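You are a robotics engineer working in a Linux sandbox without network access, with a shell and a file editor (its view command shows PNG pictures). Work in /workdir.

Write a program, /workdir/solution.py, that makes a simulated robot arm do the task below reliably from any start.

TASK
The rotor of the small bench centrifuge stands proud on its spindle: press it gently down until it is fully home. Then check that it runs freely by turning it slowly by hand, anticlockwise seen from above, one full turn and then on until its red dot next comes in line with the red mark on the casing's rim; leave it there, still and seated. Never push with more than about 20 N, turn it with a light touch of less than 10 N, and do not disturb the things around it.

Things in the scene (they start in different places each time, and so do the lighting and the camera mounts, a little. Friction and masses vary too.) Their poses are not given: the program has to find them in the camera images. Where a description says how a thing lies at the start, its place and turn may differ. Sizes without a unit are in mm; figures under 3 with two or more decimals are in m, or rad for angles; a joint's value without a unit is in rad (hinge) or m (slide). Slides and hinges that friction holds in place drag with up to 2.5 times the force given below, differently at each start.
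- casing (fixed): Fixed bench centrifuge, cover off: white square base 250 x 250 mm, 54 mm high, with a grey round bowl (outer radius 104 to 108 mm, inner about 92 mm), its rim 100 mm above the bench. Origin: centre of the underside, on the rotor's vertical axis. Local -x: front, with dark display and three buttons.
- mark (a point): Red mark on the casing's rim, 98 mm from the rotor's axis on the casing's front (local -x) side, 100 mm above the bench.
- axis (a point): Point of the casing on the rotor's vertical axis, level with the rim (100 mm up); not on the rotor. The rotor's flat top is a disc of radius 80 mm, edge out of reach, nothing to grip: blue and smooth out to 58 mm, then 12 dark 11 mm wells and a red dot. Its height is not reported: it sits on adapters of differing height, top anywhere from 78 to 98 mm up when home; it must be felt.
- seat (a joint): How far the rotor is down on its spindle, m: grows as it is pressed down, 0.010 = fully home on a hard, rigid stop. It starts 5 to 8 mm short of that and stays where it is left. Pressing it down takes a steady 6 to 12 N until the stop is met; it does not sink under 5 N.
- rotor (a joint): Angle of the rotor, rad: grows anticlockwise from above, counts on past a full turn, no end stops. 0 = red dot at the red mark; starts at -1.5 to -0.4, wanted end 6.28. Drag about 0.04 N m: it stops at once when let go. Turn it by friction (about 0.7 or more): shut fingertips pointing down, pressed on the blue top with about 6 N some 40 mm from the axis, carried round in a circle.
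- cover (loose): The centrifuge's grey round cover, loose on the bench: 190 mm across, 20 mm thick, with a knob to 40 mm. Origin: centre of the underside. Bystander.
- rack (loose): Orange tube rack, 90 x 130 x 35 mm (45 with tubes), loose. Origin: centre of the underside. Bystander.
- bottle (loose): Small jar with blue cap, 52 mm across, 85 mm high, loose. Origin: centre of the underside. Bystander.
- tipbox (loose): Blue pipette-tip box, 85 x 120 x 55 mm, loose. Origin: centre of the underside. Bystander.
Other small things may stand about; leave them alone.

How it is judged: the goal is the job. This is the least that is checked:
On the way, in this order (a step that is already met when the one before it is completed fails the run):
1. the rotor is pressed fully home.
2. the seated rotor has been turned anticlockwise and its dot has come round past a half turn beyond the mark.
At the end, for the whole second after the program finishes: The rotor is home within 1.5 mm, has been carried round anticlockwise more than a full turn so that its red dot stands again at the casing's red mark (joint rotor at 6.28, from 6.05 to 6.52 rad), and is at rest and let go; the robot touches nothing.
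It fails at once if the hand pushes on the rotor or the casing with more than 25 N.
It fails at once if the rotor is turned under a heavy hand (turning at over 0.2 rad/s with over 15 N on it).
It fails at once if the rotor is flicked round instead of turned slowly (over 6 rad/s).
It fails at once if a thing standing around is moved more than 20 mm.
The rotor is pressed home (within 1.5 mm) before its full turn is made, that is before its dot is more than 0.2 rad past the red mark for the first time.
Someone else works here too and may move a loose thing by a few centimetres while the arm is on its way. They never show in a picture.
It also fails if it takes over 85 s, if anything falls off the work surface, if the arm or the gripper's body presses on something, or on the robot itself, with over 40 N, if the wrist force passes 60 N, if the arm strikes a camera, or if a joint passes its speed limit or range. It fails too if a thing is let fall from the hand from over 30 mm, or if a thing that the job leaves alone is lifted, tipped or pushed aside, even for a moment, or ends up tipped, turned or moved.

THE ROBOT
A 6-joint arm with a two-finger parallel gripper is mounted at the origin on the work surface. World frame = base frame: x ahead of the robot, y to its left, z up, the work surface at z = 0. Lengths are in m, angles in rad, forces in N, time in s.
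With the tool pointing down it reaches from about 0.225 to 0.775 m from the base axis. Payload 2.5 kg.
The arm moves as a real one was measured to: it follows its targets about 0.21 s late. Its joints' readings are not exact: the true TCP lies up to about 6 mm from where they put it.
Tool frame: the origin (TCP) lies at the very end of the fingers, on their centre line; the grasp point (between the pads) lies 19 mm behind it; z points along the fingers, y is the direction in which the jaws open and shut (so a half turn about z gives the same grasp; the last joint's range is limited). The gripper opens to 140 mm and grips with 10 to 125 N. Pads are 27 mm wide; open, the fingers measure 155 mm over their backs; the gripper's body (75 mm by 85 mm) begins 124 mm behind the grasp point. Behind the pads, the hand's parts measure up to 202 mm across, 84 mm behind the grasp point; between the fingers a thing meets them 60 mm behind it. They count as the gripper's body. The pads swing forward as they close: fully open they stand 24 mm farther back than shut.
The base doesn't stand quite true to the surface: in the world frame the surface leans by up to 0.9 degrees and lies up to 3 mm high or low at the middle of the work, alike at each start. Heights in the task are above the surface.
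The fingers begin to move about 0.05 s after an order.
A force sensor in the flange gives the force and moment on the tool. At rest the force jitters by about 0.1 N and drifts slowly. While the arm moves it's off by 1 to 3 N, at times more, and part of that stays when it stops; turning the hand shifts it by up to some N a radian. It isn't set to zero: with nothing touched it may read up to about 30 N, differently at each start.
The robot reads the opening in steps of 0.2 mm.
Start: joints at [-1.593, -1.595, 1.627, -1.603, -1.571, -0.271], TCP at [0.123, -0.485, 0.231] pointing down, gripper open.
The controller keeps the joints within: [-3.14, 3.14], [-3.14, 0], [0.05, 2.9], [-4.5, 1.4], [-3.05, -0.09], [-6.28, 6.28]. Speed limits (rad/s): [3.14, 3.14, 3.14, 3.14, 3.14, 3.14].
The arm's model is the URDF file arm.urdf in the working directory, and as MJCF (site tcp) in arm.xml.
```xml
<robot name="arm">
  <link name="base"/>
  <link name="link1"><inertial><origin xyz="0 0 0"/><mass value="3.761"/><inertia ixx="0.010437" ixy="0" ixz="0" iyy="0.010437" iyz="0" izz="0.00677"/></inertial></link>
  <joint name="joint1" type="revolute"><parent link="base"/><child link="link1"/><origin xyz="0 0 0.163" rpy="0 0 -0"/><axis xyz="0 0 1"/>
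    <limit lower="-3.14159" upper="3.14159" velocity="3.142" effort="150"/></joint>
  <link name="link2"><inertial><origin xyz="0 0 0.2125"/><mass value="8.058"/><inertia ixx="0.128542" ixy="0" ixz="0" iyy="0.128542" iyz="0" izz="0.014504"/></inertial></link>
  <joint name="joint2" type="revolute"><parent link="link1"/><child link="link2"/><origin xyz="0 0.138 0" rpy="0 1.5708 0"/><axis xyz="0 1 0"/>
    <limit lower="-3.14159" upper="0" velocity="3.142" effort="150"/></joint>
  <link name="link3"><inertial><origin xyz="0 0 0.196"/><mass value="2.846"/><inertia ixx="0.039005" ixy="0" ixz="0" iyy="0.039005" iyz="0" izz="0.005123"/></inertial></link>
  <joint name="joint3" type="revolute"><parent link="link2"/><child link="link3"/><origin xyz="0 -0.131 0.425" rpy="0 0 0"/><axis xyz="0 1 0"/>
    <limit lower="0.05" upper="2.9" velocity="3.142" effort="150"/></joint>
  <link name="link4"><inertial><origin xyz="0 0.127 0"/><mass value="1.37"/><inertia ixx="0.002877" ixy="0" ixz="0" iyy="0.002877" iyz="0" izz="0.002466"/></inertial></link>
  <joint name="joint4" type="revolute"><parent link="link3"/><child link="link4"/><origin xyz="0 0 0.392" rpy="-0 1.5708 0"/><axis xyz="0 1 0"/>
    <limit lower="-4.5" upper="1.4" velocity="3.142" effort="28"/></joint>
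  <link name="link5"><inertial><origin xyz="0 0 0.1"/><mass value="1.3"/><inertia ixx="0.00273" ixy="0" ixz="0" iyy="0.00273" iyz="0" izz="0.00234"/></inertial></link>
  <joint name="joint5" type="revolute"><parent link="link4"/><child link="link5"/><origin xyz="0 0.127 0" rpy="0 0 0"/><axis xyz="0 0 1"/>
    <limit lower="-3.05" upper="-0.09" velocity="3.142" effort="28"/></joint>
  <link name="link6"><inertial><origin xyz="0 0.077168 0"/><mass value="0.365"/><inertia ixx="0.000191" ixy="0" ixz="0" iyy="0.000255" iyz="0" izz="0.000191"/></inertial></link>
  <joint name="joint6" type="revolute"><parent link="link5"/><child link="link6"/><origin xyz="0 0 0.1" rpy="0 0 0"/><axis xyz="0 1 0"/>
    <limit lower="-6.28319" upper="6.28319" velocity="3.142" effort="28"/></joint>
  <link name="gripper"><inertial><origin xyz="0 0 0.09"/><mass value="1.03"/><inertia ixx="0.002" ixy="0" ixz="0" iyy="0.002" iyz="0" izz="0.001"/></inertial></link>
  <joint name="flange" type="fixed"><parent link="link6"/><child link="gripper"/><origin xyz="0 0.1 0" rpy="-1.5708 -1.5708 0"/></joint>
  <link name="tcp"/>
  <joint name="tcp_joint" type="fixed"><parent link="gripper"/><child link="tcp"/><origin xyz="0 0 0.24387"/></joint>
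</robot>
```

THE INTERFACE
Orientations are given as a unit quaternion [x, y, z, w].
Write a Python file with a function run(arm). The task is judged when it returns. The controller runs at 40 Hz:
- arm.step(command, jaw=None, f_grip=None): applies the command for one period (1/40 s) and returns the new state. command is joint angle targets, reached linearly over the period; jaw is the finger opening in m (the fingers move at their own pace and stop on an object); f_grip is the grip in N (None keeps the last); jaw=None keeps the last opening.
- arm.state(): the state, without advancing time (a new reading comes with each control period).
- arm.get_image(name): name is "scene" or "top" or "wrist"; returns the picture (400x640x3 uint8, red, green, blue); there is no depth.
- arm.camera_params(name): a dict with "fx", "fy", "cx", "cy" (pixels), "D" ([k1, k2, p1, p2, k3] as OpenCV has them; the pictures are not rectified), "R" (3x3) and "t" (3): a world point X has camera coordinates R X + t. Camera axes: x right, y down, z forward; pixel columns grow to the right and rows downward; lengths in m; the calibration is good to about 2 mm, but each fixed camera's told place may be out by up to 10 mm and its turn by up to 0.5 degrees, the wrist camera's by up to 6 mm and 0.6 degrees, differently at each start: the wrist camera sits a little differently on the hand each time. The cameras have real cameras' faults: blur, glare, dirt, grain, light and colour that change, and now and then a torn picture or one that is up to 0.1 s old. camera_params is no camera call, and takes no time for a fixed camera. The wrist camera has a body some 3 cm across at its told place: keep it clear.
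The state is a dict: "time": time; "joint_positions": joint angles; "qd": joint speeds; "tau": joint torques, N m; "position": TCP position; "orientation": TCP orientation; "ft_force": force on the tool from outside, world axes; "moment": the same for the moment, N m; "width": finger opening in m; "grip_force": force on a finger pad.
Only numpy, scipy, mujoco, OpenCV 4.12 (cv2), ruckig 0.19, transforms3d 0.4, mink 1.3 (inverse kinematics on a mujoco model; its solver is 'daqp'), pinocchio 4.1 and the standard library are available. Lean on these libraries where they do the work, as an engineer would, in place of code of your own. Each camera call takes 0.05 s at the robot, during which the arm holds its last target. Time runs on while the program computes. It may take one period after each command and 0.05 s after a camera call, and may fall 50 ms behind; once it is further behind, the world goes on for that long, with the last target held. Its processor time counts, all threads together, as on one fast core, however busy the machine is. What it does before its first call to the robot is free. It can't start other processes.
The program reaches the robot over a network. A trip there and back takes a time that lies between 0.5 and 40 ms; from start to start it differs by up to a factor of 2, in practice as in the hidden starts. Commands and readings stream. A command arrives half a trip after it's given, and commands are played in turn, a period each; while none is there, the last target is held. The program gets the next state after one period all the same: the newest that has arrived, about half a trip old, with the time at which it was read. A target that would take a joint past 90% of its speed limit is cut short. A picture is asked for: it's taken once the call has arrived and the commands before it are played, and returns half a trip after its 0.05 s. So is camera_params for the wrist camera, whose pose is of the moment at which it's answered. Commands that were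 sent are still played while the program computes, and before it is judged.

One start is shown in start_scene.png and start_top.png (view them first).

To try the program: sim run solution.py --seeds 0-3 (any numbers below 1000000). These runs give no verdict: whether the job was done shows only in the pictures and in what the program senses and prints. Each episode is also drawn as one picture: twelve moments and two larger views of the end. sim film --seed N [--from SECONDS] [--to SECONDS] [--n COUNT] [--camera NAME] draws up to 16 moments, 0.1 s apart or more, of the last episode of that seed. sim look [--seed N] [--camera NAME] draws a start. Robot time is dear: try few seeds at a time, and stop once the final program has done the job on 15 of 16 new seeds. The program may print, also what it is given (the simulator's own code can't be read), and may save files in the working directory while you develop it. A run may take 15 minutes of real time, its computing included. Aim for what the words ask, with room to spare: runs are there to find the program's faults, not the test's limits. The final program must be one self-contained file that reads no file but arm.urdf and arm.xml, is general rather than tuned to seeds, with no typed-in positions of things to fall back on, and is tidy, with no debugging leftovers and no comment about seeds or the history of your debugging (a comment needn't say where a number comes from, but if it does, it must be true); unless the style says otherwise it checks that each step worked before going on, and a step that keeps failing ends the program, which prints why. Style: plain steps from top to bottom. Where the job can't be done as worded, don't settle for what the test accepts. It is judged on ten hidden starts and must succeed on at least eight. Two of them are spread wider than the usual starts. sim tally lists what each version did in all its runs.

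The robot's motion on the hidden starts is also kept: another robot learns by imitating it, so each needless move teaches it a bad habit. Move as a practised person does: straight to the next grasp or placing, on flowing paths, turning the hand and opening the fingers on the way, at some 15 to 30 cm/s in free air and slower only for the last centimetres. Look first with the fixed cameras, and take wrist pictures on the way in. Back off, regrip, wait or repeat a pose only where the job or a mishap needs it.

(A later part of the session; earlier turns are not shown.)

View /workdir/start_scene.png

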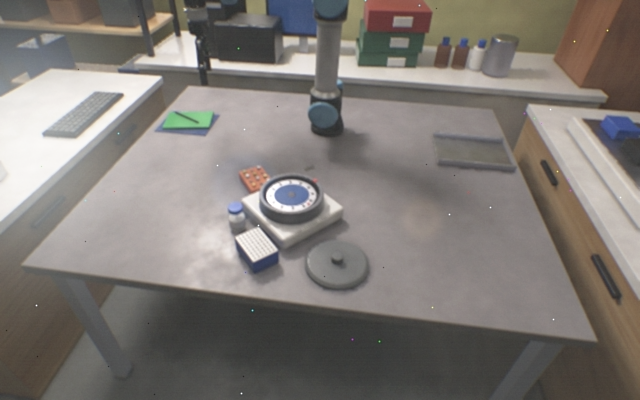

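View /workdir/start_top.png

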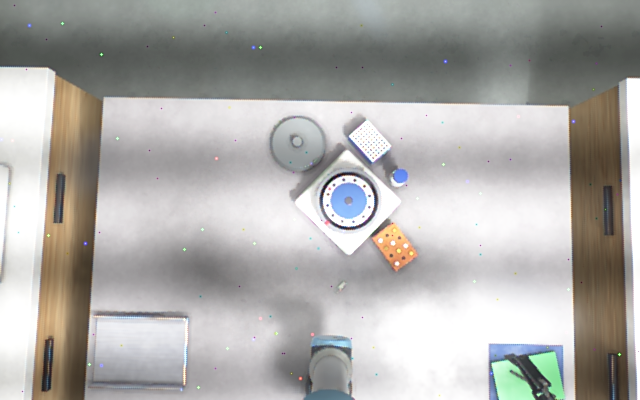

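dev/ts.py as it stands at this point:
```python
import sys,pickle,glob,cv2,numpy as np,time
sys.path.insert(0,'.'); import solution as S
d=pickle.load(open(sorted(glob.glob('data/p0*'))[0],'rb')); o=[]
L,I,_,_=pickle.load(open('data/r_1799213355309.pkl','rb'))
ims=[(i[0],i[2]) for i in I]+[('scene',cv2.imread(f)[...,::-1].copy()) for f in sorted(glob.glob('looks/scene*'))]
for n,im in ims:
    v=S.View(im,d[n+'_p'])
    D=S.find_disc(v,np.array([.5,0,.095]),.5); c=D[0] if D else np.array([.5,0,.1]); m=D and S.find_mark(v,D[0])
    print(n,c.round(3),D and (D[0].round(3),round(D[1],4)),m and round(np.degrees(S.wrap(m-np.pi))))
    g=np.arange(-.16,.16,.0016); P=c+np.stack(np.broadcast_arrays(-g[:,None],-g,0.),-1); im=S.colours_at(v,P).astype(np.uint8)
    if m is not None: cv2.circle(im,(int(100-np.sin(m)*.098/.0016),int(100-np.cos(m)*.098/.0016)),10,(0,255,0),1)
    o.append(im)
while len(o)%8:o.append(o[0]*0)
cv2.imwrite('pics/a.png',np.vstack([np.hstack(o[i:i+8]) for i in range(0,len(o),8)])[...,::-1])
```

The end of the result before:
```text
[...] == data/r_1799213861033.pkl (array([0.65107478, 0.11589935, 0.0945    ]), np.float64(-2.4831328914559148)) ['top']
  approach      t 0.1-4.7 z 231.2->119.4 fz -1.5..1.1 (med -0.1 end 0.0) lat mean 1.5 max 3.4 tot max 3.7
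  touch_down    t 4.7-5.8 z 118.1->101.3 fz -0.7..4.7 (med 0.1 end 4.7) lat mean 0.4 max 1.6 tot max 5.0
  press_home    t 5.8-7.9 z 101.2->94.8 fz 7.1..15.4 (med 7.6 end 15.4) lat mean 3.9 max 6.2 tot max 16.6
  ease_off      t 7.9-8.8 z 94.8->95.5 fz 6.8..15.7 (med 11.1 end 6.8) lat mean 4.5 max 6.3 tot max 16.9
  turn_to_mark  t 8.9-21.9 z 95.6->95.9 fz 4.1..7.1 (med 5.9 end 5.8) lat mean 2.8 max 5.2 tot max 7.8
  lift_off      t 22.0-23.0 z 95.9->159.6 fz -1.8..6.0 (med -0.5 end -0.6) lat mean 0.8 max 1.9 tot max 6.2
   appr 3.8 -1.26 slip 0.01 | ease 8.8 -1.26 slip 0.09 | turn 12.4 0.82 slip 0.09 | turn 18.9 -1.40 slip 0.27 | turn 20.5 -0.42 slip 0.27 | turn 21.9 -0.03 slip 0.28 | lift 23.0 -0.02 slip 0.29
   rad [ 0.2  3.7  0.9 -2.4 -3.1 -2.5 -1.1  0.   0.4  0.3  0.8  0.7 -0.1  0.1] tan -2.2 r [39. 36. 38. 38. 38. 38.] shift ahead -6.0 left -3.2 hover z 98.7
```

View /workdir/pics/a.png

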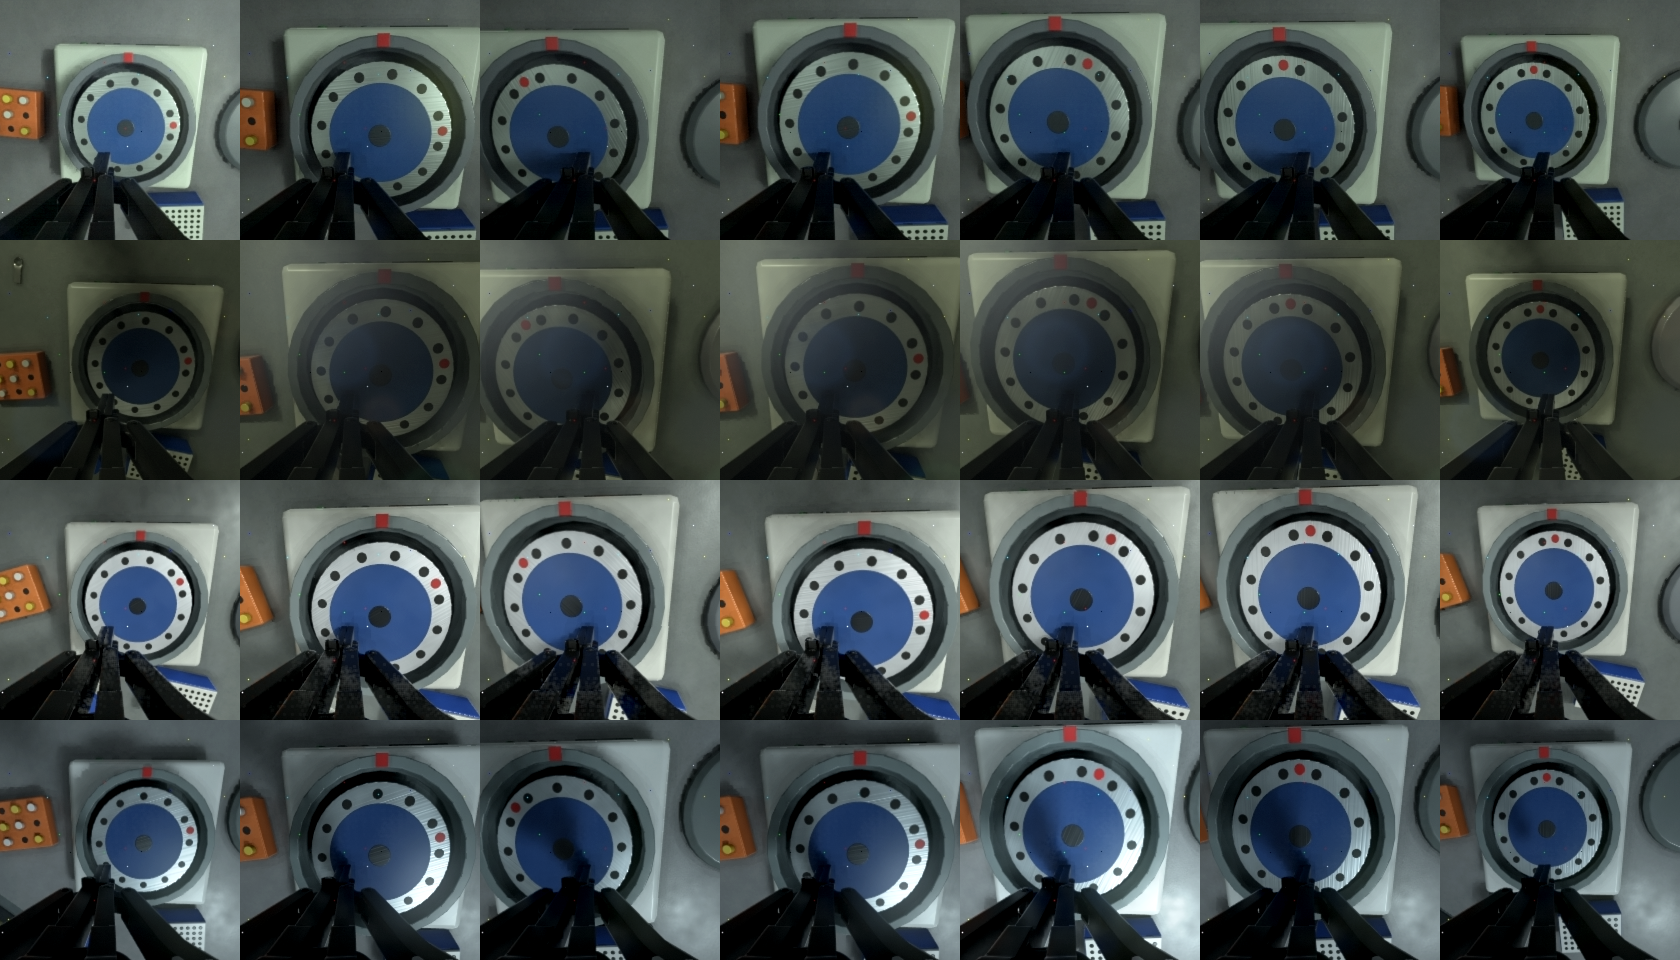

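```bash
cd /workdir; for s in $(seq 50 129); do f=$(sim look --seed $s --camera top | awk '{print $2}'); mv $f looks/top_$s.png; done
cat > dev/marg.py <<'E'
import sys,pickle,glob,cv2,numpy as np
sys.path.insert(0,'.'); sys.path.insert(0,'dev'); import solution as S, off
rng=np.random.default_rng(0)
deg={'none':lambda x:x,'dark':lambda x:x*.4+rng.normal(0,2,x.shape),'haze':lambda x:x*.5+70,'bright':lambda x:x*2.2+20,'noise':lambda x:x+rng.normal(0,12,x.shape),'blur':lambda x:cv2.GaussianBlur(x,(0,0),2),'warm':lambda x:x*[1.25,1,.7],'cold':lambda x:x*[.7,1,1.3]}
class H:
    def look(s): return vv,tip
out={k:[0,0,0] for k in deg}
for f in sorted(glob.glob('data/r_*'))[-11:]:
    for tag,v,tip,yaw,c in off.views(f):
        ref=None
        for k,g in deg.items():
            vv=S.View(g(v.image.astype(np.float32)).clip(0,255).astype(np.uint8),v.camera); x=S.sight_rotor(H(),c)
            if k=='none': ref=x
            if x is None or x.dot is None: out[k][1]+=1; print(f[-8:],tag,k,x is None, S.find_disc(vv,c,.125) is None)
            elif abs(S.wrap(x.dot-x.mark-ref.dot+ref.mark))>.04 or np.linalg.norm(x.centre-ref.centre)>.008: out[k][2]+=1; print('WRONG',f[-8:],k,x.centre-ref.centre,x.dot-ref.dot,x.mark-ref.mark)
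            else: out[k][0]+=1
print(out)
o=[]
for f in sorted(glob.glob('looks/top*'))[:]:
    v=S.View(cv2.imread(f)[...,::-1].copy(),off.d['top_p']); D=S.find_disc(v,np.array([.5,0,.095]),.5); m=D and S.find_mark(v,D[0])
    if m is None: print('FAIL',f,D); continue
    dot=S.find_red(v,D[0],.069,.004); o.append([*D[0][:2],D[1],S.wrap(m-np.pi),np.nan if dot is None else S.wrap(dot-m)])
o=np.array(o); print(len(o),np.nanmin(o,0),np.nanmax(o,0),np.isnan(o[:,4]).sum())
E
python dev/marg.py
```

```bash
cd /workdir; cat solution.py
```

```text
4926.pkl turn_to_mark bright True True
4926.pkl turn_to_mark warm False False
4926.pkl turn_to_mark bright False False
4926.pkl turn_to_mark cold False False
4926.pkl turn_to_mark bright True True
4926.pkl turn_to_mark warm False False
4926.pkl turn_to_mark bright True True
4926.pkl turn_to_mark noise False False
4926.pkl turn_to_mark warm False False
4926.pkl turn_to_mark cold False False
4926.pkl turn_to_mark bright False False
0654.pkl approach bright True True
0654.pkl turn_to_mark bright False False
0654.pkl turn_to_mark bright True True
0654.pkl turn_to_mark bright True True
7679.pkl approach bright True False
7679.pkl ease_off bright False False
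7679.pkl turn_to_mark bright False False
7363.pkl ease_off haze True True
7363.pkl ease_off noise True False
7363.pkl turn_to_mark haze True True
7363.pkl turn_to_mark noise True False
7363.pkl turn_to_mark haze True True
7363.pkl turn_to_mark noise True False
7363.pkl turn_to_mark dark False False
7363.pkl turn_to_mark haze True True
7363.pkl turn_to_mark noise True False
7363.pkl turn_to_mark haze True True
7363.pkl turn_to_mark noise True False
7363.pkl lift_off noise False False
4496.pkl turn_to_mark bright False False
4496.pkl turn_to_mark noise False False
4496.pkl turn_to_mark cold False False
1033.pkl ease_off cold False False
1033.pkl turn_to_mark noise False False
{'none': [105, 0, 0], 'dark': [104, 1, 0], 'haze': [100, 5, 0], 'bright': [92, 13, 0], 'noise': [96, 9, 0], 'blur': [105, 0, 0], 'warm': [102, 3, 0], 'cold': [101, 4, 0]}
120 [ 0.47718617 -0.24317145  0.05376639 -0.93874752 -1.48877162] [ 0.71116746  0.20025053  0.05791409  0.89708984 -0.39429903] 48
```

```text
"""Press a bench centrifuge's rotor home, then turn it by hand until its dot is at the mark.

The shut fingertips come down once on the rotor's blue top, press it onto its stop, ease off
and carry it round in a circle. The hand leans a little, so that only one corner of the pads
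touches ("the tip"): the rotor can pivot under it without slipping.
"""
from collections import deque, namedtuple

import cv2
import mink
import mujoco
import numpy as np
from ruckig import InputParameter, Ruckig, Trajectory
from scipy.ndimage import uniform_filter
from scipy.optimize import least_squares
from scipy.spatial.transform import Rotation

DT = 1 / 40
TURN = 2 * np.pi

# The centrifuge (m)
BLUE_RADIUS = 0.058
DOT_RADIUS = 0.069
MARK_RADIUS = 0.098
RIM_HEIGHT = 0.100
TOP_HEIGHTS = (0.083, 0.106)      # rotor's top before it is pressed: lowest, highest
HEIGHT_DOUBT = 0.012              # bench and joint readings together
START_ANGLE = -0.95               # middle of the rotor's start angles, rad

# The hand
TIP = np.array([0.008, 0.004, 0.0])    # where the leaning pads touch, tool frame
LEAN = 0.06                       # rad, about both level axes
GRIP = 40.0                       # N

# The motion
LOOK_HEIGHT = 0.165               # the tip passes this height on the way in and ends there
CARRY_RADIUS = 0.040
FEEL_SPEED = 0.012                # m/s
PRESS_FORCE = 16.0                # N
CARRY_FORCE = 5.8                 # N
FIRM_FORCE = 7.2                  # N, if the tip slides at CARRY_FORCE
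CARRY_SPEED = 0.65                # rad/s
CARRY_ACCELERATION = 0.9          # rad/s^2
RADIAL_GIVE = 0.0005              # m/s per N along the radius
AXIS_GAIN = 0.001                 # m per rad carried, per N along the radius
ALIGNED = 0.07                    # rad between dot and mark

View = namedtuple("View", "image camera")
Sighting = namedtuple("Sighting", "centre mark dot tip")


class StepFailed(Exception):
    """A step did not work; the message says why."""


def wrap(angle):
    return (angle + np.pi) % TURN - np.pi


def heading(angle):
    return np.array([np.cos(angle), np.sin(angle), 0.0])


def bearing(vector):
    return np.arctan2(vector[1], vector[0])


# ---------------------------------------------------------------- seeing

def colours_at(view, points):
    """The picture's colours at a 2-D array of world points."""
    cam = view.camera
    local = points @ cam["R"].T + cam["t"]
    x, y = local[..., 0] / local[..., 2], local[..., 1] / local[..., 2]
    k1, k2, p1, p2, k3 = cam["D"]
    r2 = x * x + y * y
    radial = 1 + r2 * (k1 + r2 * (k2 + r2 * k3))
    u = cam["fx"] * (x * radial + 2 * p1 * x * y + p2 * (r2 + 2 * x * x)) + cam["cx"]
    v = cam["fy"] * (y * radial + 2 * p2 * x * y + p1 * (r2 + 2 * y * y)) + cam["cy"]
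    return cv2.remap(view.image, u.astype(np.float32), v.astype(np.float32),
                     cv2.INTER_LINEAR).astype(np.float32)


def rings(centre, angles, radii):
    """Level points round a centre, indexed by angle and radius."""
    directions = np.stack([np.cos(angles), np.sin(angles), 0 * angles], -1)
    return centre + directions[:, None] * radii[None, :, None]


def lens(view):
    return -view.camera["R"].T @ view.camera["t"]


def blueness(rgb):
    return (rgb[..., 2] - rgb[..., 0]) / (rgb.sum(-1) + 30)


def find_disc(view, middle, reach):
    """The blue disc in its pale ring on the level plane through `middle`, as fit_disc gives it."""
    cell = 0.004
    offsets = np.arange(-reach, reach, cell)
    grid = middle + np.stack(np.broadcast_arrays(offsets[:, None], offsets, 0.0), -1)
    half = 20
    radius = cell * np.hypot(*np.mgrid[-half:half + 1, -half:half + 1])
    blue = (radius > 0.018) & (radius < 0.052)
    pale = (radius > 0.062) & (radius < 0.078)
    pattern = (blue / blue.sum() - pale / pale.sum()).astype(np.float32)
    tint = blueness(colours_at(view, grid))
    score = (cv2.matchTemplate(tint, pattern, cv2.TM_CCORR)
             * cv2.matchTemplate(tint, pattern, cv2.TM_CCOEFF_NORMED).clip(0))
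    for _ in range(8):
        row, column = np.unravel_index(score.argmax(), score.shape)
        disc = fit_disc(view, grid[row + half, column + half])
        if disc:
            return disc
        cv2.circle(score, (int(column), int(row)), half // 2, -1.0, cv2.FILLED)
    return None


def fit_disc(view, centre):
    """Fit a circle to the blue disc's edge on the level plane through `centre`.

    Returns the circle's centre and radius, or None if too little of the edge is found.
    """
    angles = np.arange(90) * TURN / 90
    radii = np.arange(0.036, 0.078, 0.0005)
    points = rings(centre, angles, radii)
    rgb = cv2.blur(colours_at(view, points), (3, 1))
    gap = 5
    inner, outer = rgb[:, :-2 * gap], rgb[:, 2 * gap:]
    rise = (outer[..., 0] - inner[..., 0]) * (blueness(inner) - blueness(outer) > 0.03)
    strength = rise.max(1)
    weight = (rise - 0.7 * strength[:, None]).clip(0)
    weight[np.abs(np.arange(rise.shape[1]) - rise.argmax(1)[:, None]) > gap] = 0
    clear = strength > max(8.0, 0.4 * np.percentile(strength, 80))
    if clear.sum() < 35:
        return None
    weight = weight[clear] / weight[clear].sum(1, keepdims=True)
    edge = np.einsum("ar,ark->ak", weight, points[clear, gap:-gap, :2])
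    fit = least_squares(lambda c: np.hypot(*(edge - c[:2]).T) - c[2], [*centre[:2], BLUE_RADIUS],
                        loss="cauchy", f_scale=0.001, max_nfev=15)
    if (np.abs(fit.fun) < 0.002).sum() < 35 or abs(fit.x[2] / BLUE_RADIUS - 1) > 0.15:
        return None
    return np.array([*fit.x[:2], centre[2]]), fit.x[2]


def find_red(view, centre, radius, slack):
    """Direction from `centre` of the one small red patch within `slack` of `radius`, or None."""
    count = 360
    angles = np.arange(count) * TURN / count
    rgb = colours_at(view, rings(centre, angles, radius + np.arange(-slack, slack + 1e-6, 0.002)))
    red, green, blue = np.moveaxis(rgb, -1, 0)
    redness = (red - green - (green - blue).clip(0)) / (rgb.sum(-1) + 90)     # orange scores low
    span = round(0.005 / radius * count / TURN)
    patch = uniform_filter(redness, (2 * span + 1, 3), mode=("wrap", "nearest"))[:, 1:-1]
    flanks = np.maximum(np.roll(patch, 3 * span, 0), np.roll(patch, -3 * span, 0))
    score = (patch - np.maximum(flanks, np.median(patch))).max(1)
    peak = score.argmax()
    runner_up = np.roll(score, -peak)[3 * span:-3 * span].max()
    if score[peak] < max(0.012, 2 * runner_up):
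        return None
    window = np.arange(-2 * span, 2 * span + 1)
    weight = (score[(peak + window) % count] - score[peak] / 2).clip(0)
    return wrap((peak + weight @ window / weight.sum()) * TURN / count)


def find_mark(view, centre):
    return find_red(view, np.array([*centre[:2], RIM_HEIGHT]), MARK_RADIUS, 0.006)


def locate_centrifuge(arm):
    """The rotor's rough centre and the mark's direction, from the fixed cameras."""
    work_area = np.array([0.5, 0.0, np.mean(TOP_HEIGHTS)])
    for name in ("top", "top", "scene") * 4:
        view = View(arm.get_image(name), arm.camera_params(name))
        disc = find_disc(view, work_area, 0.5)
        mark = disc and find_mark(view, disc[0])
        if mark is not None:
            return disc[0], mark
    raise StepFailed("the fixed cameras do not show the rotor and the red mark")


def sight_rotor(hand, guess):
    """One wrist picture of the rotor; None if unusable. Its `dot` is None when hidden."""
    view, tip = hand.look()
    disc = find_disc(view, guess, 0.125)
    if disc is None:
        return None
    centre = lens(view) + (disc[0] - lens(view)) * BLUE_RADIUS / disc[1]
    mark = find_mark(view, centre)
    if mark is None:
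        return None
    return Sighting(centre, mark, find_red(view, centre, DOT_RADIUS, 0.004), tip)


def sight_dot(hand, guess):
    """A wrist picture that shows both the dot and the mark."""
    for _ in range(6):
        seen = sight_rotor(hand, guess)
        if seen and seen.dot is not None:
            return seen
    raise StepFailed("the wrist camera does not show the rotor with its dot and mark")


# ---------------------------------------------------------------- moving and feeling

class Hand:
    """Drives the tip. A pose is x, y, z of the tip, the hand's yaw and its lean."""

    def __init__(self, arm):
        self.arm = arm
        self.joints = mink.Configuration(mujoco.MjModel.from_xml_path("arm.xml"))
        self.task = mink.FrameTask("tcp", "site", position_cost=1.0, orientation_cost=1.0)
        self.state = arm.state()
        self.joints.update(self.state["joint_positions"])
        self.pose = np.array([*self.tip, bearing(self.rotation[:, 0]), 0.0])
        self.velocity = np.zeros(5)
        self.forces = deque([self.state["ft_force"]], maxlen=24)
        self.zero = self.state["ft_force"]
        camera = arm.camera_params("wrist")
        self.camera = dict(camera, R=camera["R"] @ self.rotation,
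                           t=camera["R"] @ self.tip + camera["t"])

    @property
    def rotation(self):
        return Rotation.from_quat(self.state["orientation"]).as_matrix()

    @property
    def tip(self):
        return self.state["position"] + self.rotation @ TIP

    @property
    def force(self):
        """Force on the tip from outside, N."""
        return (self.forces[-1] + self.forces[-2]) / 2 - self.zero

    @property
    def push(self):
        return self.force[2]

    def tare(self):
        """Take the force from a moment ago as zero, so that a touch just begun still shows."""
        self.zero = np.median(list(self.forces)[:12], axis=0)

    def look(self):
        """A wrist picture with its camera in the world frame, and the tip's place."""
        rotation = self.camera["R"] @ self.rotation.T
        camera = dict(self.camera, R=rotation, t=self.camera["t"] - rotation @ self.tip)
        return View(self.arm.get_image("wrist"), camera), self.tip

    def step(self, pose):
        """Command a pose for one period, fingers shut."""
        rotation = Rotation.from_euler("ZYX", [pose[3], pose[4], np.pi + pose[4]]).as_matrix()
        self.task.set_target(mink.SE3.from_rotation_and_translation(
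            mink.SO3.from_matrix(rotation), pose[:3] - rotation @ TIP))
        for _ in range(2):
            rate = mink.solve_ik(self.joints, [self.task], 1.0, "daqp", damping=1e-6)
            self.joints.integrate_inplace(rate, 1.0)
        if np.linalg.norm(self.task.compute_error(self.joints)) > 0.002:
            raise StepFailed("the rotor is out of the arm's reach")
        self.state = self.arm.step(self.joints.q, jaw=0.0, f_grip=GRIP)
        self.forces.append(self.state["ft_force"])
        self.velocity = (pose - self.pose) / DT
        self.pose = np.array(pose)

    def path_to(self, place, yaw, lean, sinking=0.0):
        """The poses of a smooth move that arrives going down at `sinking` m/s."""
        way = np.abs(place[:2] - self.pose[:2]) + 0.01
        share = way / np.linalg.norm(way)
        plan = InputParameter(5)
        plan.current_position, plan.current_velocity = self.pose, self.velocity
        plan.target_position, plan.target_velocity = [*place, yaw, lean], [0, 0, -sinking, 0, 0]
        plan.max_velocity = [*0.28 * share, 0.15, 1.2, 0.2]
        plan.max_acceleration = [*0.6 * share, 0.4, 2.0, 0.5]
        plan.max_jerk = [*2.0 * share, 2.0, 8.0, 2.0]
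        path = Trajectory(5)
        Ruckig(5).calculate(plan, path)
        return [np.array(path.at_time(t)[0]) for t in np.arange(DT, path.duration + DT, DT)]

    def sink(self, speed):
        self.step(self.pose - [0, 0, speed * DT, 0, 0])

    def bear_down(self, force, place=None):
        """One period of steering the push towards `force`, the tip going to `place` if given."""
        change = (self.forces[-1][2] - self.forces[-3][2]) / 2
        rise = 0.00045 * np.clip(self.push - force, -8, 8) * DT + 0.00005 * change
        x, y = self.pose[:2] if place is None else place[:2]
        self.step(np.array([x, y, self.pose[2] + rise, *self.pose[3:]]))


# ---------------------------------------------------------------- the steps

def approach(hand, centre, mark):
    """Sweep in over the rotor, look on the way down and stop short just above its top.

    The camera faces the mark and the tip lands opposite the dot, so that the fingers hide
    neither at the end of the turn. Returns the rotor's centre as the wrist camera saw it.
    """
    yaw = hand.pose[3] + wrap(mark - hand.pose[3])
    landing = CARRY_RADIUS * heading(mark + START_ANGLE + np.pi)
    for pose in hand.path_to(np.array([*(centre + landing)[:2], LOOK_HEIGHT]), yaw, LEAN, 0.05):
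        hand.step(pose)

    centre = sight_dot(hand, centre).centre
    above = np.array([*(centre + landing)[:2], max(centre[2], TOP_HEIGHTS[0]) + HEIGHT_DOUBT])
    hand.tare()
    for pose in hand.path_to(above, yaw, LEAN, FEEL_SPEED):
        hand.step(pose)
        if hand.push > 8:
            raise StepFailed("the fingers met something above the rotor")
    if hand.state["width"] > 0.004:
        raise StepFailed("the fingers did not shut")
    return centre


def touch_down(hand):
    """Sink until the rotor is felt."""
    while hand.push < 3.5:
        if hand.tip[2] < TOP_HEIGHTS[0] - HEIGHT_DOUBT - 0.003:
            raise StepFailed("no rotor was felt under the fingers")
        hand.sink(FEEL_SPEED)
        hand.tare()


def press_home(hand):
    """Press until the rotor has sunk and stands still under more than it takes to sink it."""
    start = hand.tip[2]
    heights = deque(maxlen=12)
    for _ in range(round(15 / DT)):
        hand.bear_down(PRESS_FORCE)
        heights.append(hand.tip[2])
        if hand.push > PRESS_FORCE - 0.7 and len(heights) == 12 and np.ptp(heights) < 0.00015:
            if start - hand.tip[2] < 0.004:
                raise StepFailed("the rotor does not go down under a gentle press")
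            return
    raise StepFailed("the rotor's stop was not felt")


def ease_off(hand):
    for _ in range(round(4 / DT)):
        hand.bear_down(CARRY_FORCE)
        if hand.push < CARRY_FORCE + 1.0:
            return
    raise StepFailed("the push could not be eased to a light touch")


def carry(hand, axis, swing, force):
    """Carry the tip `swing` rad round `axis` in one period; returns the improved axis.

    As with a crank, a force along the radius means that the circle is off centre: the tip
    gives way to it, and the axis is shifted so that the path bends the same way.
    """
    angle = bearing(hand.pose[:3] - axis)
    radius = np.linalg.norm((hand.pose[:3] - axis)[:2])
    outward = hand.force @ heading(angle)
    if abs(radius - CARRY_RADIUS) < 0.009 or outward * (radius - CARRY_RADIUS) < 0:
        radius += RADIAL_GIVE * outward * DT
    hand.bear_down(force, axis + radius * heading(angle + swing))
    if hand.push > 11:
        raise StepFailed("the touch on the rotor became too heavy")
    if hand.state["time"] > 75:
        raise StepFailed("time ran out before the dot came to the mark")
    return axis + AXIS_GAIN * outward * swing * heading(angle + np.pi / 2)


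def read_rotor(hand, axis, seen, expected):
    """The angle the rotor will have once the lagging arm has reached its commanded pose.

    Whole turns are counted from `expected`: the rotor can fall far behind it but not run ahead.
    """
    to_come = wrap(bearing(hand.pose[:3] - axis) - bearing(seen.tip - axis))
    middle = expected - 2.0
    return middle + wrap(seen.dot - seen.mark + to_come - middle)


def turn_to_mark(hand, seen):
    """Carry the rotor round past the mark and on until its dot next stands at the mark.

    The tip slips a little, so the wrist camera reads the dot now and then.
    """
    axis, rotor = seen.centre, wrap(seen.dot - seen.mark)
    checkpoints = deque([0.8, 5.2, 6.0])        # rotor angles at which the dot is in view
    slipped, force = 0.0, CARRY_FORCE
    for _ in range(4):
        speed = 0.0
        while abs(left := TURN - rotor) > 0.001:
            wanted = np.sign(left) * min(CARRY_SPEED, np.sqrt(CARRY_ACCELERATION * abs(left)))
            speed += np.clip(wanted - speed, -CARRY_ACCELERATION * DT, CARRY_ACCELERATION * DT)
            swing = np.clip(speed * DT, -abs(left), abs(left))
            axis = carry(hand, axis, swing, force)
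            rotor += swing
            if checkpoints and rotor > checkpoints[0]:
                seen = sight_rotor(hand, axis)
                if seen is None or seen.dot is None:
                    checkpoints[0] += 0.2
                    continue
                checkpoints.popleft()
                read = read_rotor(hand, axis, seen, rotor)
                slipped, rotor = slipped + rotor - read, read
                if slipped > 0.4:
                    force = FIRM_FORCE
                if slipped > 3.5:
                    raise StepFailed("the rotor does not run freely: the fingertips slide on it")
        for _ in range(round(0.25 / DT)):       # the arm catches up
            hand.bear_down(force)
        rotor = read_rotor(hand, axis, sight_dot(hand, axis), rotor)
        if abs(rotor - TURN) < ALIGNED:
            return axis
    raise StepFailed("the dot could not be brought in line with the mark")


def lift_off(hand):
    for pose in hand.path_to(np.array([*hand.pose[:2], LOOK_HEIGHT]), *hand.pose[3:]):
        hand.step(pose)


def run(arm):
    hand = Hand(arm)
    try:
        centre, mark = locate_centrifuge(arm)
        centre = approach(hand, centre, mark)
        touch_down(hand)
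        press_home(hand)
        ease_off(hand)
        axis = turn_to_mark(hand, sight_dot(hand, centre))
        lift_off(hand)
        seen = sight_dot(hand, axis)
        offset = wrap(seen.dot - seen.mark)
        if abs(offset) > 2 * ALIGNED:
            raise StepFailed(f"after letting go the dot is {offset:+.2f} rad off the mark")
        print(f"Done: rotor home and turned, its dot {offset:+.3f} rad from the mark.")
    except StepFailed as failure:
        print(f"Stopped: {failure}.")
        if hand.pose[2] < LOOK_HEIGHT - 0.005:
            lift_off(hand)
```

```bash
cd /workdir; python - <<'E'
s=open('solution.py').read()
s=s.replace("blueness(outer) > 0.03)","blueness(outer) > 0.012)").replace("max(8.0, 0.4","max(5.0, 0.3")
s=s.replace('''    redness = (red - green - (green - blue).clip(0)) / (rgb.sum(-1) + 90)     # orange scores low
''','''    light = (rgb.sum(-1) + np.median(rgb.sum(-1))) / 2 + 90
    redness = (red - green - (green - blue).clip(0)) / light      # orange scores low
''').replace("max(0.012, 2 * runner_up)","max(0.010, 2 * runner_up)")
s=s.replace("pivot under it without slipping","pivot under it with little slip")
s=s.replace("rise = 0.00045 * np.clip(self.push - force, -8, 8) * DT + 0.00005 * change","rise = VERTICAL_GIVE * np.clip(self.push - force, -8, 8) * DT + VERTICAL_SPRING * change")
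s=s.replace("RADIAL_GIVE = ","VERTICAL_GIVE = 0.00045           # m/s per N of push too much\nVERTICAL_SPRING = 0.00005         # m per N of change in the push\nRADIAL_GIVE = ")
open('solution.py','w').write(s)
E
python dev/marg.py | tail -22; python dev/ts.py | awk '{printf "%s ", $NF}'
```

```text
4926.pkl turn_to_mark bright True True
4926.pkl turn_to_mark noise False False
4926.pkl turn_to_mark warm False False
4926.pkl turn_to_mark cold False False
4926.pkl turn_to_mark bright False False
WRONG 0654.pkl bright [ 0.00039788 -0.00022206 -0.00922587] -0.012837582710780282 0.0005083216111785305
0654.pkl turn_to_mark bright False False
0654.pkl turn_to_mark bright True True
7679.pkl approach bright True False
7679.pkl ease_off bright False False
7363.pkl ease_off noise True False
7363.pkl turn_to_mark noise True False
7363.pkl turn_to_mark cold False False
7363.pkl turn_to_mark dark False False
7363.pkl turn_to_mark cold False False
7363.pkl turn_to_mark noise True False
7363.pkl turn_to_mark cold False False
7363.pkl lift_off noise False False
1033.pkl ease_off cold False False
1033.pkl turn_to_mark cold False False
{'none': [105, 0, 0], 'dark': [104, 1, 0], 'haze': [105, 0, 0], 'bright': [95, 9, 1], 'noise': [100, 5, 0], 'blur': [105, 0, 0], 'warm': [101, 4, 0], 'cold': [95, 10, 0]}
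120 [ 0.47716967 -0.24316793  0.05377792 -0.93888147 -1.48672242] [ 0.71116764  0.20026116  0.05793505  0.89728122 -0.39536009] 30
-43 -43 -37 -43 -37 -37 -37 -16 -9 33 -35 -29 -6 None -24 -17 -17 16 -6 19 5 8 -23 -10 -32 22 None -4 -33
```

```bash
cd /workdir; python - <<'E'
s=open('solution.py').read()
s=s.replace('''    red, green, blue = np.moveaxis(rgb, -1, 0)
''','''    grey = np.median(rgb, axis=(0, 1)) + 5                        # the ring's colour cast
    red, green, blue = np.moveaxis(rgb * grey.mean() / grey, -1, 0)
''').replace("(rgb.sum(-1) + np.median(rgb.sum(-1))) / 2 + 90","(rgb.sum(-1) + grey.sum()) / 2 + 90")
open('solution.py','w').write(s)
E
python dev/marg.py | tail -14; python dev/ts.py | awk '{printf "%s ", $NF}'
```

```text
4926.pkl turn_to_mark bright True True
4926.pkl turn_to_mark warm False False
4926.pkl turn_to_mark bright True True
4926.pkl turn_to_mark noise False False
4926.pkl turn_to_mark warm False False
4926.pkl turn_to_mark bright False False
WRONG 0654.pkl bright [ 0.00039788 -0.00022206 -0.00922587] -0.01334586834936502 0.0003489197601878047
0654.pkl turn_to_mark bright False False
0654.pkl turn_to_mark bright True True
7679.pkl approach bright False False
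7363.pkl ease_off noise True False
7363.pkl turn_to_mark noise False False
{'none': [105, 0, 0], 'dark': [105, 0, 0], 'haze': [105, 0, 0], 'bright': [96, 8, 1], 'noise': [102, 3, 0], 'blur': [105, 0, 0], 'warm': [101, 4, 0], 'cold': [105, 0, 0]}
120 [ 0.47716967 -0.24316793  0.05377792 -0.9388529  -1.48668157] [ 0.71116764  0.20026116  0.05793505  0.89692061 -0.39487949] 26
-43 -43 -37 -43 -37 -37 -37 -16 -9 33 -35 -29 -6 None -24 -18 -17 16 -6 19 5 8 -23 -10 -32 22 None -4 -33
```

```bash
cd /workdir; md5sum solution.py; sim run solution.py --seeds 1000-1003; sim run solution.py --seeds 1004-1007
```

```text
4e7b5251e138a7163a8136eff10510f7  solution.py
seed 1000: ran (23.52 s)
  peaks (forces smoothed over 0.04 s; joint_speed as a share of its limit): {'wrist_N': 15.4, 'joint_speed': 0.53}
  printed:
    Done: rotor home and turned, its dot -0.026 rad from the mark.
seed 1001: ran (24.92 s)
  peaks (forces smoothed over 0.04 s; joint_speed as a share of its limit): {'wrist_N': 17.14, 'joint_speed': 0.36}
  printed:
    Done: rotor home and turned, its dot -0.041 rad from the mark.
seed 1002: ran (24.8 s)
  peaks (forces smoothed over 0.04 s; joint_speed as a share of its limit): {'wrist_N': 16.71, 'joint_speed': 0.47}
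  printed:
    Done: rotor home and turned, its dot -0.017 rad from the mark.
seed 1003: ran (23.49 s)
  peaks (forces smoothed over 0.04 s; joint_speed as a share of its limit): {'wrist_N': 16.69, 'joint_speed': 0.44}
  printed:
    Done: rotor home and turned, its dot -0.035 rad from the mark.
seed 1000 drawn, picture: /workdir/pics/film_21_1000.png
seed 1001 drawn, picture: /workdir/pics/film_21_1001.png
seed 1002 drawn, picture: /workdir/pics/film_21_1002.png
seed 1003 drawn, picture: /workdir/pics/film_21_1003.png
4 run
seed 1004: ran (24.28 s)
  peaks (forces smoothed over 0.04 s; joint_speed as a share of its limit): {'wrist_N': 17.02, 'joint_speed': 0.41}
  printed:
    Done: rotor home and turned, its dot -0.041 rad from the mark.
seed 1005: ran (24.25 s)
  peaks (forces smoothed over 0.04 s; joint_speed as a share of its limit): {'wrist_N': 16.31, 'joint_speed': 0.36}
  printed:
    Done: rotor home and turned, its dot -0.030 rad from the mark.
seed 1006: ran (24.0 s)
  peaks (forces smoothed over 0.04 s; joint_speed as a share of its limit): {'wrist_N': 16.21, 'joint_speed': 0.46}
  printed:
    Done: rotor home and turned, its dot -0.020 rad from the mark.
seed 1007: ran (25.27 s)
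  peaks (forces smoothed over 0.04 s; joint_speed as a share of its limit): {'wrist_N': 15.62, 'joint_speed': 0.43}
  printed:
    Done: rotor home and turned, its dot -0.024 rad from the mark.
seed 1004 drawn, picture: /workdir/pics/film_25_1004.png
seed 1005 drawn, picture: /workdir/pics/film_25_1005.png
seed 1006 drawn, picture: /workdir/pics/film_25_1006.png
seed 1007 drawn, picture: /workdir/pics/film_25_1007.png
4 run
```

View /workdir/pics/film_21_1001.png

```bash
cd /workdir; sim film --seed 1004 --from 0 --to 6 --n 16 --camera scene
```

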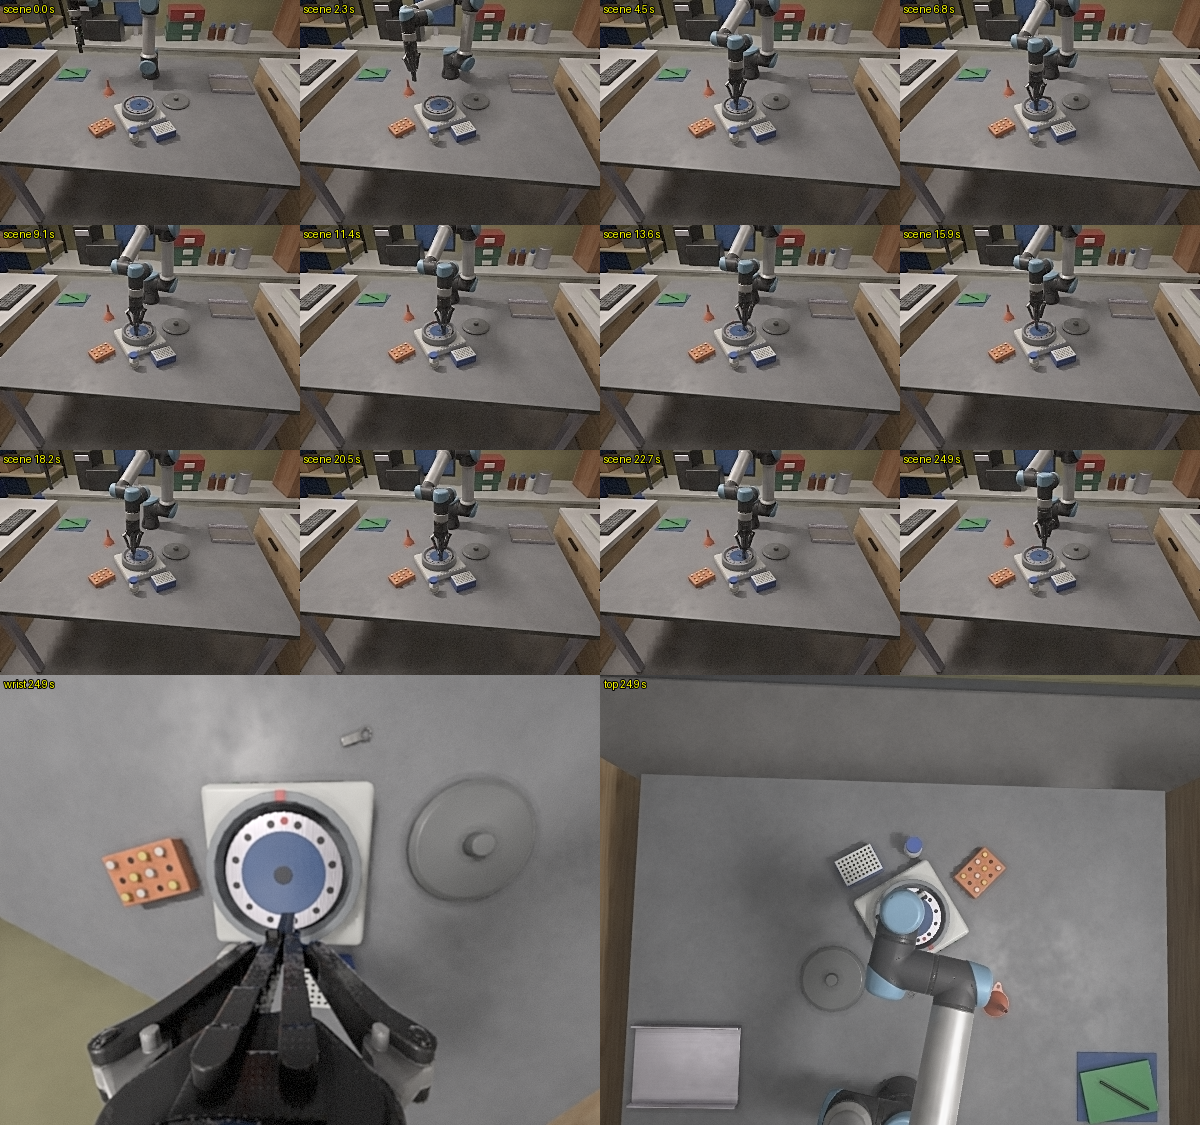

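```text
picture: /workdir/pics/part_0_1004.png
```

View /workdir/pics/part_0_1004.png

```bash
cd /workdir; sim run solution.py --seeds 1008-1011 | grep -v drawn; sim run solution.py --seeds 1012-1015 | grep -v drawn; python - <<'E'
import cv2,glob,numpy as np
o=[];p=[]
for s in range(1000,1016):
    im=cv2.imread(glob.glob(f'pics/film_*_{s}.png')[0]); o.append(im[740:1000,150:420])
    p.append(np.vstack([im[50:180,30:270],im[500:630,930:1170]]))
cv2.imwrite('pics/a.png',np.vstack([np.hstack(o[i:i+4]) for i in range(0,16,4)]))
cv2.imwrite('pics/b.png',np.vstack([np.hstack(p[i:i+8]) for i in range(0,16,8)]))
E
sim tally; md5sum solution.py
```

View /workdir/pics/a.png

View /workdir/pics/b.png

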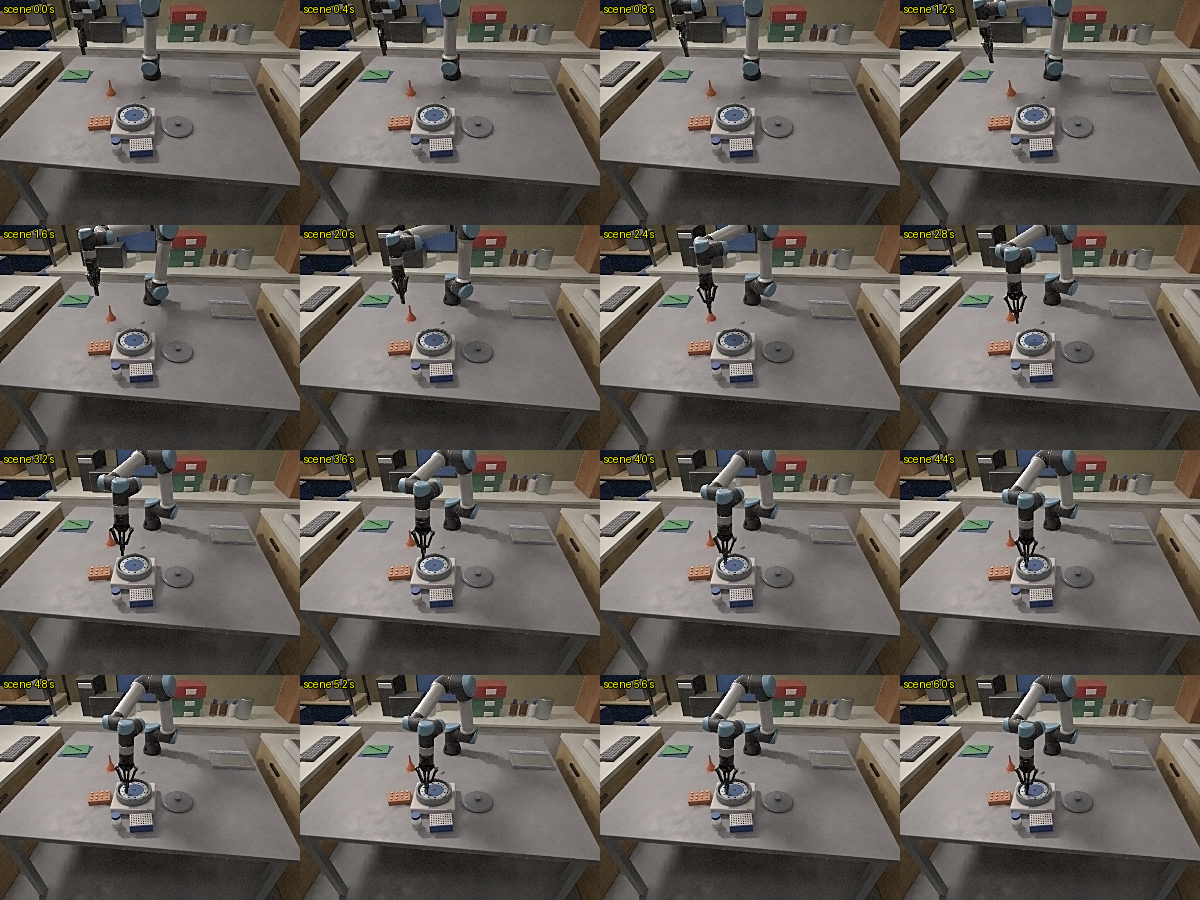

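```text
seed 1008: ran (25.94 s)
  peaks (forces smoothed over 0.04 s; joint_speed as a share of its limit): {'wrist_N': 16.78, 'joint_speed': 0.3}
  printed:
    Done: rotor home and turned, its dot -0.042 rad from the mark.
seed 1009: ran (24.82 s)
  peaks (forces smoothed over 0.04 s; joint_speed as a share of its limit): {'wrist_N': 16.32, 'joint_speed': 0.57}
  printed:
    Done: rotor home and turned, its dot -0.013 rad from the mark.
seed 1010: ran (23.87 s)
  peaks (forces smoothed over 0.04 s; joint_speed as a share of its limit): {'wrist_N': 16.96, 'joint_speed': 0.37}
  printed:
    Done: rotor home and turned, its dot -0.033 rad from the mark.
seed 1011: ran (23.67 s)
  peaks (forces smoothed over 0.04 s; joint_speed as a share of its limit): {'wrist_N': 16.23, 'joint_speed': 0.58}
  printed:
    Done: rotor home and turned, its dot -0.023 rad from the mark.
4 run
seed 1012: ran (24.29 s)
  peaks (forces smoothed over 0.04 s; joint_speed as a share of its limit): {'wrist_N': 16.61, 'joint_speed': 0.36}
  printed:
    Done: rotor home and turned, its dot -0.045 rad from the mark.
seed 1013: ran (23.5 s)
  peaks (forces smoothed over 0.04 s; joint_speed as a share of its limit): {'wrist_N': 16.52, 'joint_speed': 0.52}
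  printed:
    Done: rotor home and turned, its dot -0.020 rad from the mark.
seed 1014: ran (24.32 s)
  peaks (forces smoothed over 0.04 s; joint_speed as a share of its limit): {'wrist_N': 17.05, 'joint_speed': 0.4}
  printed:
    Done: rotor home and turned, its dot -0.036 rad from the mark.
seed 1015: ran (24.88 s)
  peaks (forces smoothed over 0.04 s; joint_speed as a share of its limit): {'wrist_N': 16.07, 'joint_speed': 0.43}
  printed:
    Done: rotor home and turned, its dot -0.021 rad from the mark.
4 run
version 1, dev/probe0.py: 2 runs, on seeds 0-1; peak wrist force 0 N, highest fall 0 mm, largest shift of a thing to be left alone 0 mm
version 2, dev/probe1.py: 1 runs, on seeds 0; peak wrist force 18 N, highest fall 0 mm, largest shift of a thing to be left alone 0 mm
version 3, dev/logged.py: 1 runs, on seeds 11; peak wrist force 0 N, highest fall 0 mm, largest shift of a thing to be left alone 0 mm
version 4, dev/logged.py: 1 runs, on seeds 11; peak wrist force 16 N, highest fall 0 mm, largest shift of a thing to be left alone 0 mm
version 5, dev/logged.py: 3 runs, on seeds 11-13; peak wrist force 16 N, highest fall 0 mm, largest shift of a thing to be left alone 0 mm
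version 6, dev/dense.py: 1 runs, on seeds 14; peak wrist force 17 N, highest fall 0 mm, largest shift of a thing to be left alone 0 mm
version 7, dev/logged.py: 4 runs, on seeds 14-17; peak wrist force 17 N, highest fall 0 mm, largest shift of a thing to be left alone 0 mm
version 8, dev/logged.py: 4 runs, on seeds 1,18,43,48; peak wrist force 17 N, highest fall 0 mm, largest shift of a thing to be left alone 0 mm
version 9, solution.py as it stands: 16 runs, on seeds 1000-1015; peak wrist force 17 N, highest fall 0 mm, largest shift of a thing to be left alone 0 mm
4e7b5251e138a7163a8136eff10510f7  solution.py
```

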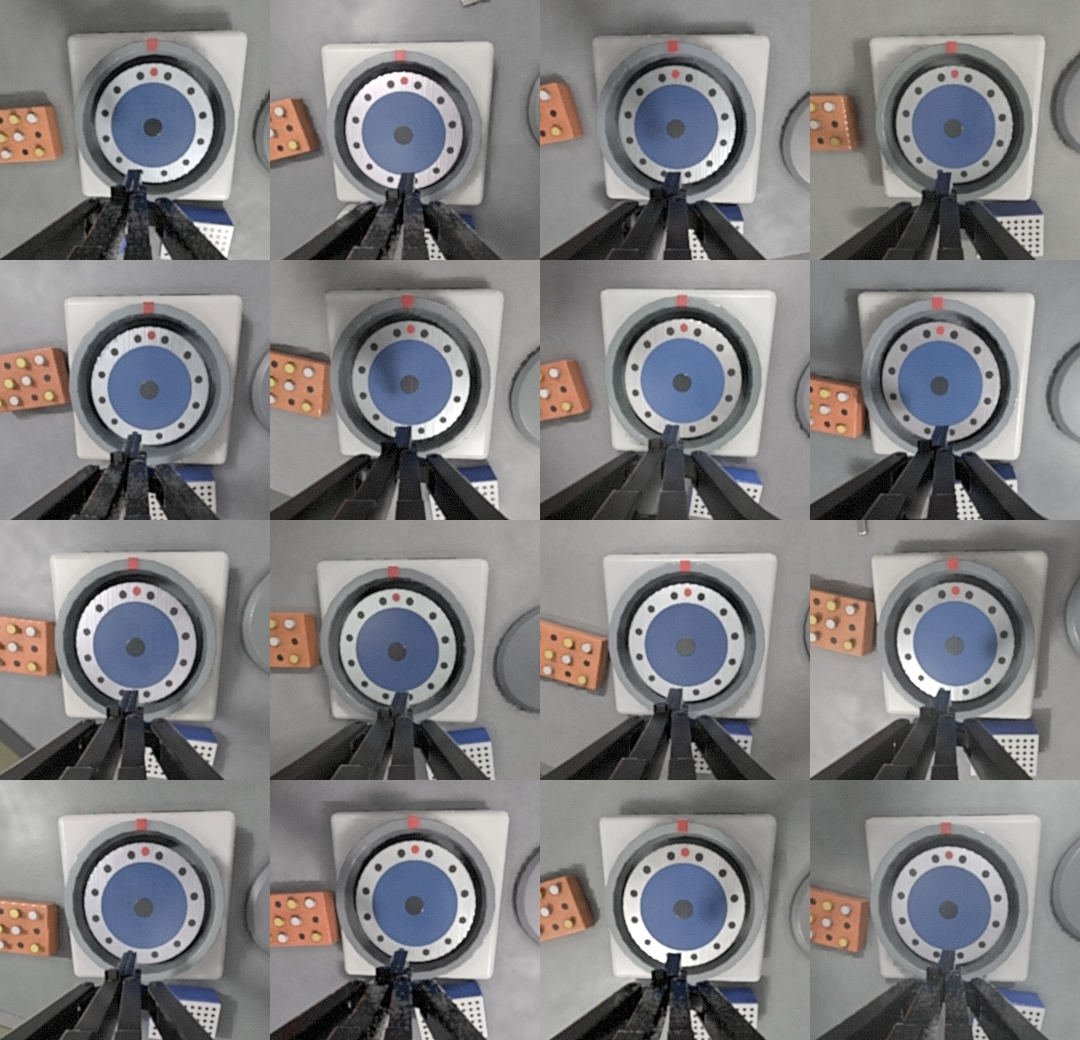

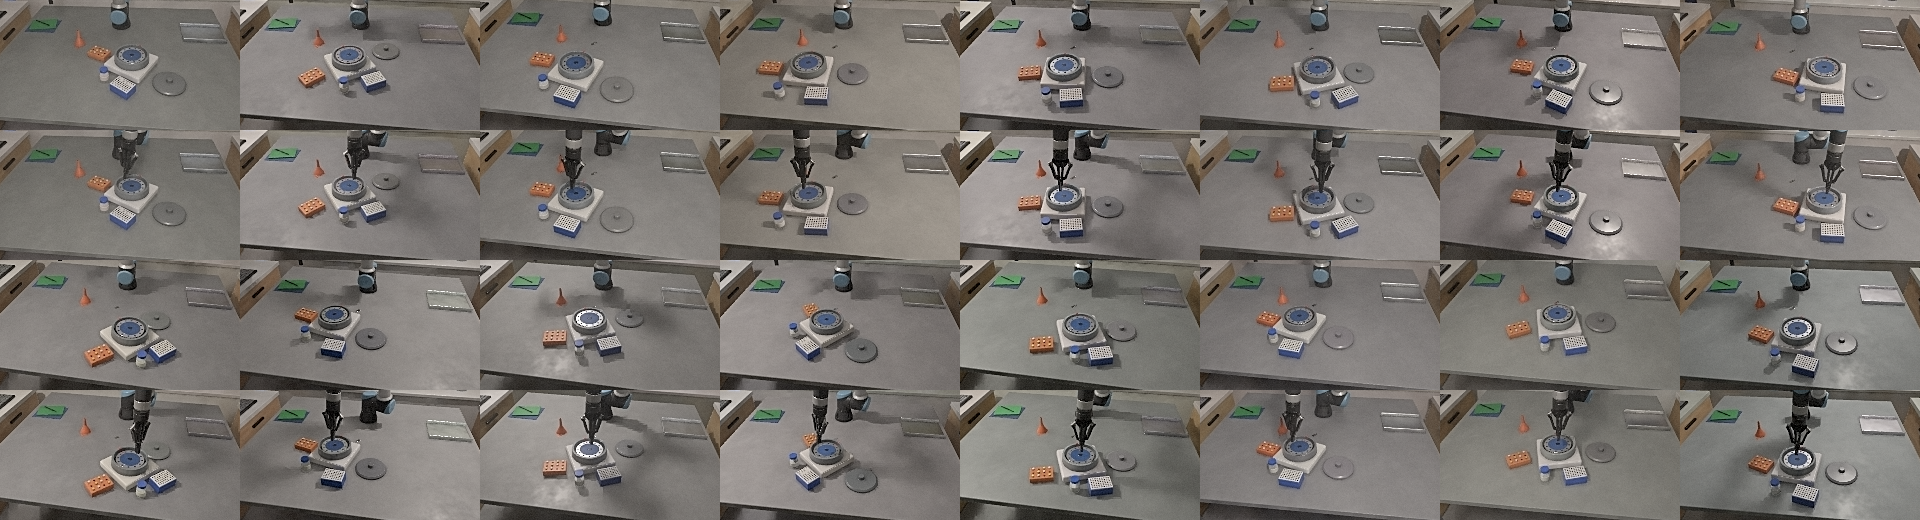

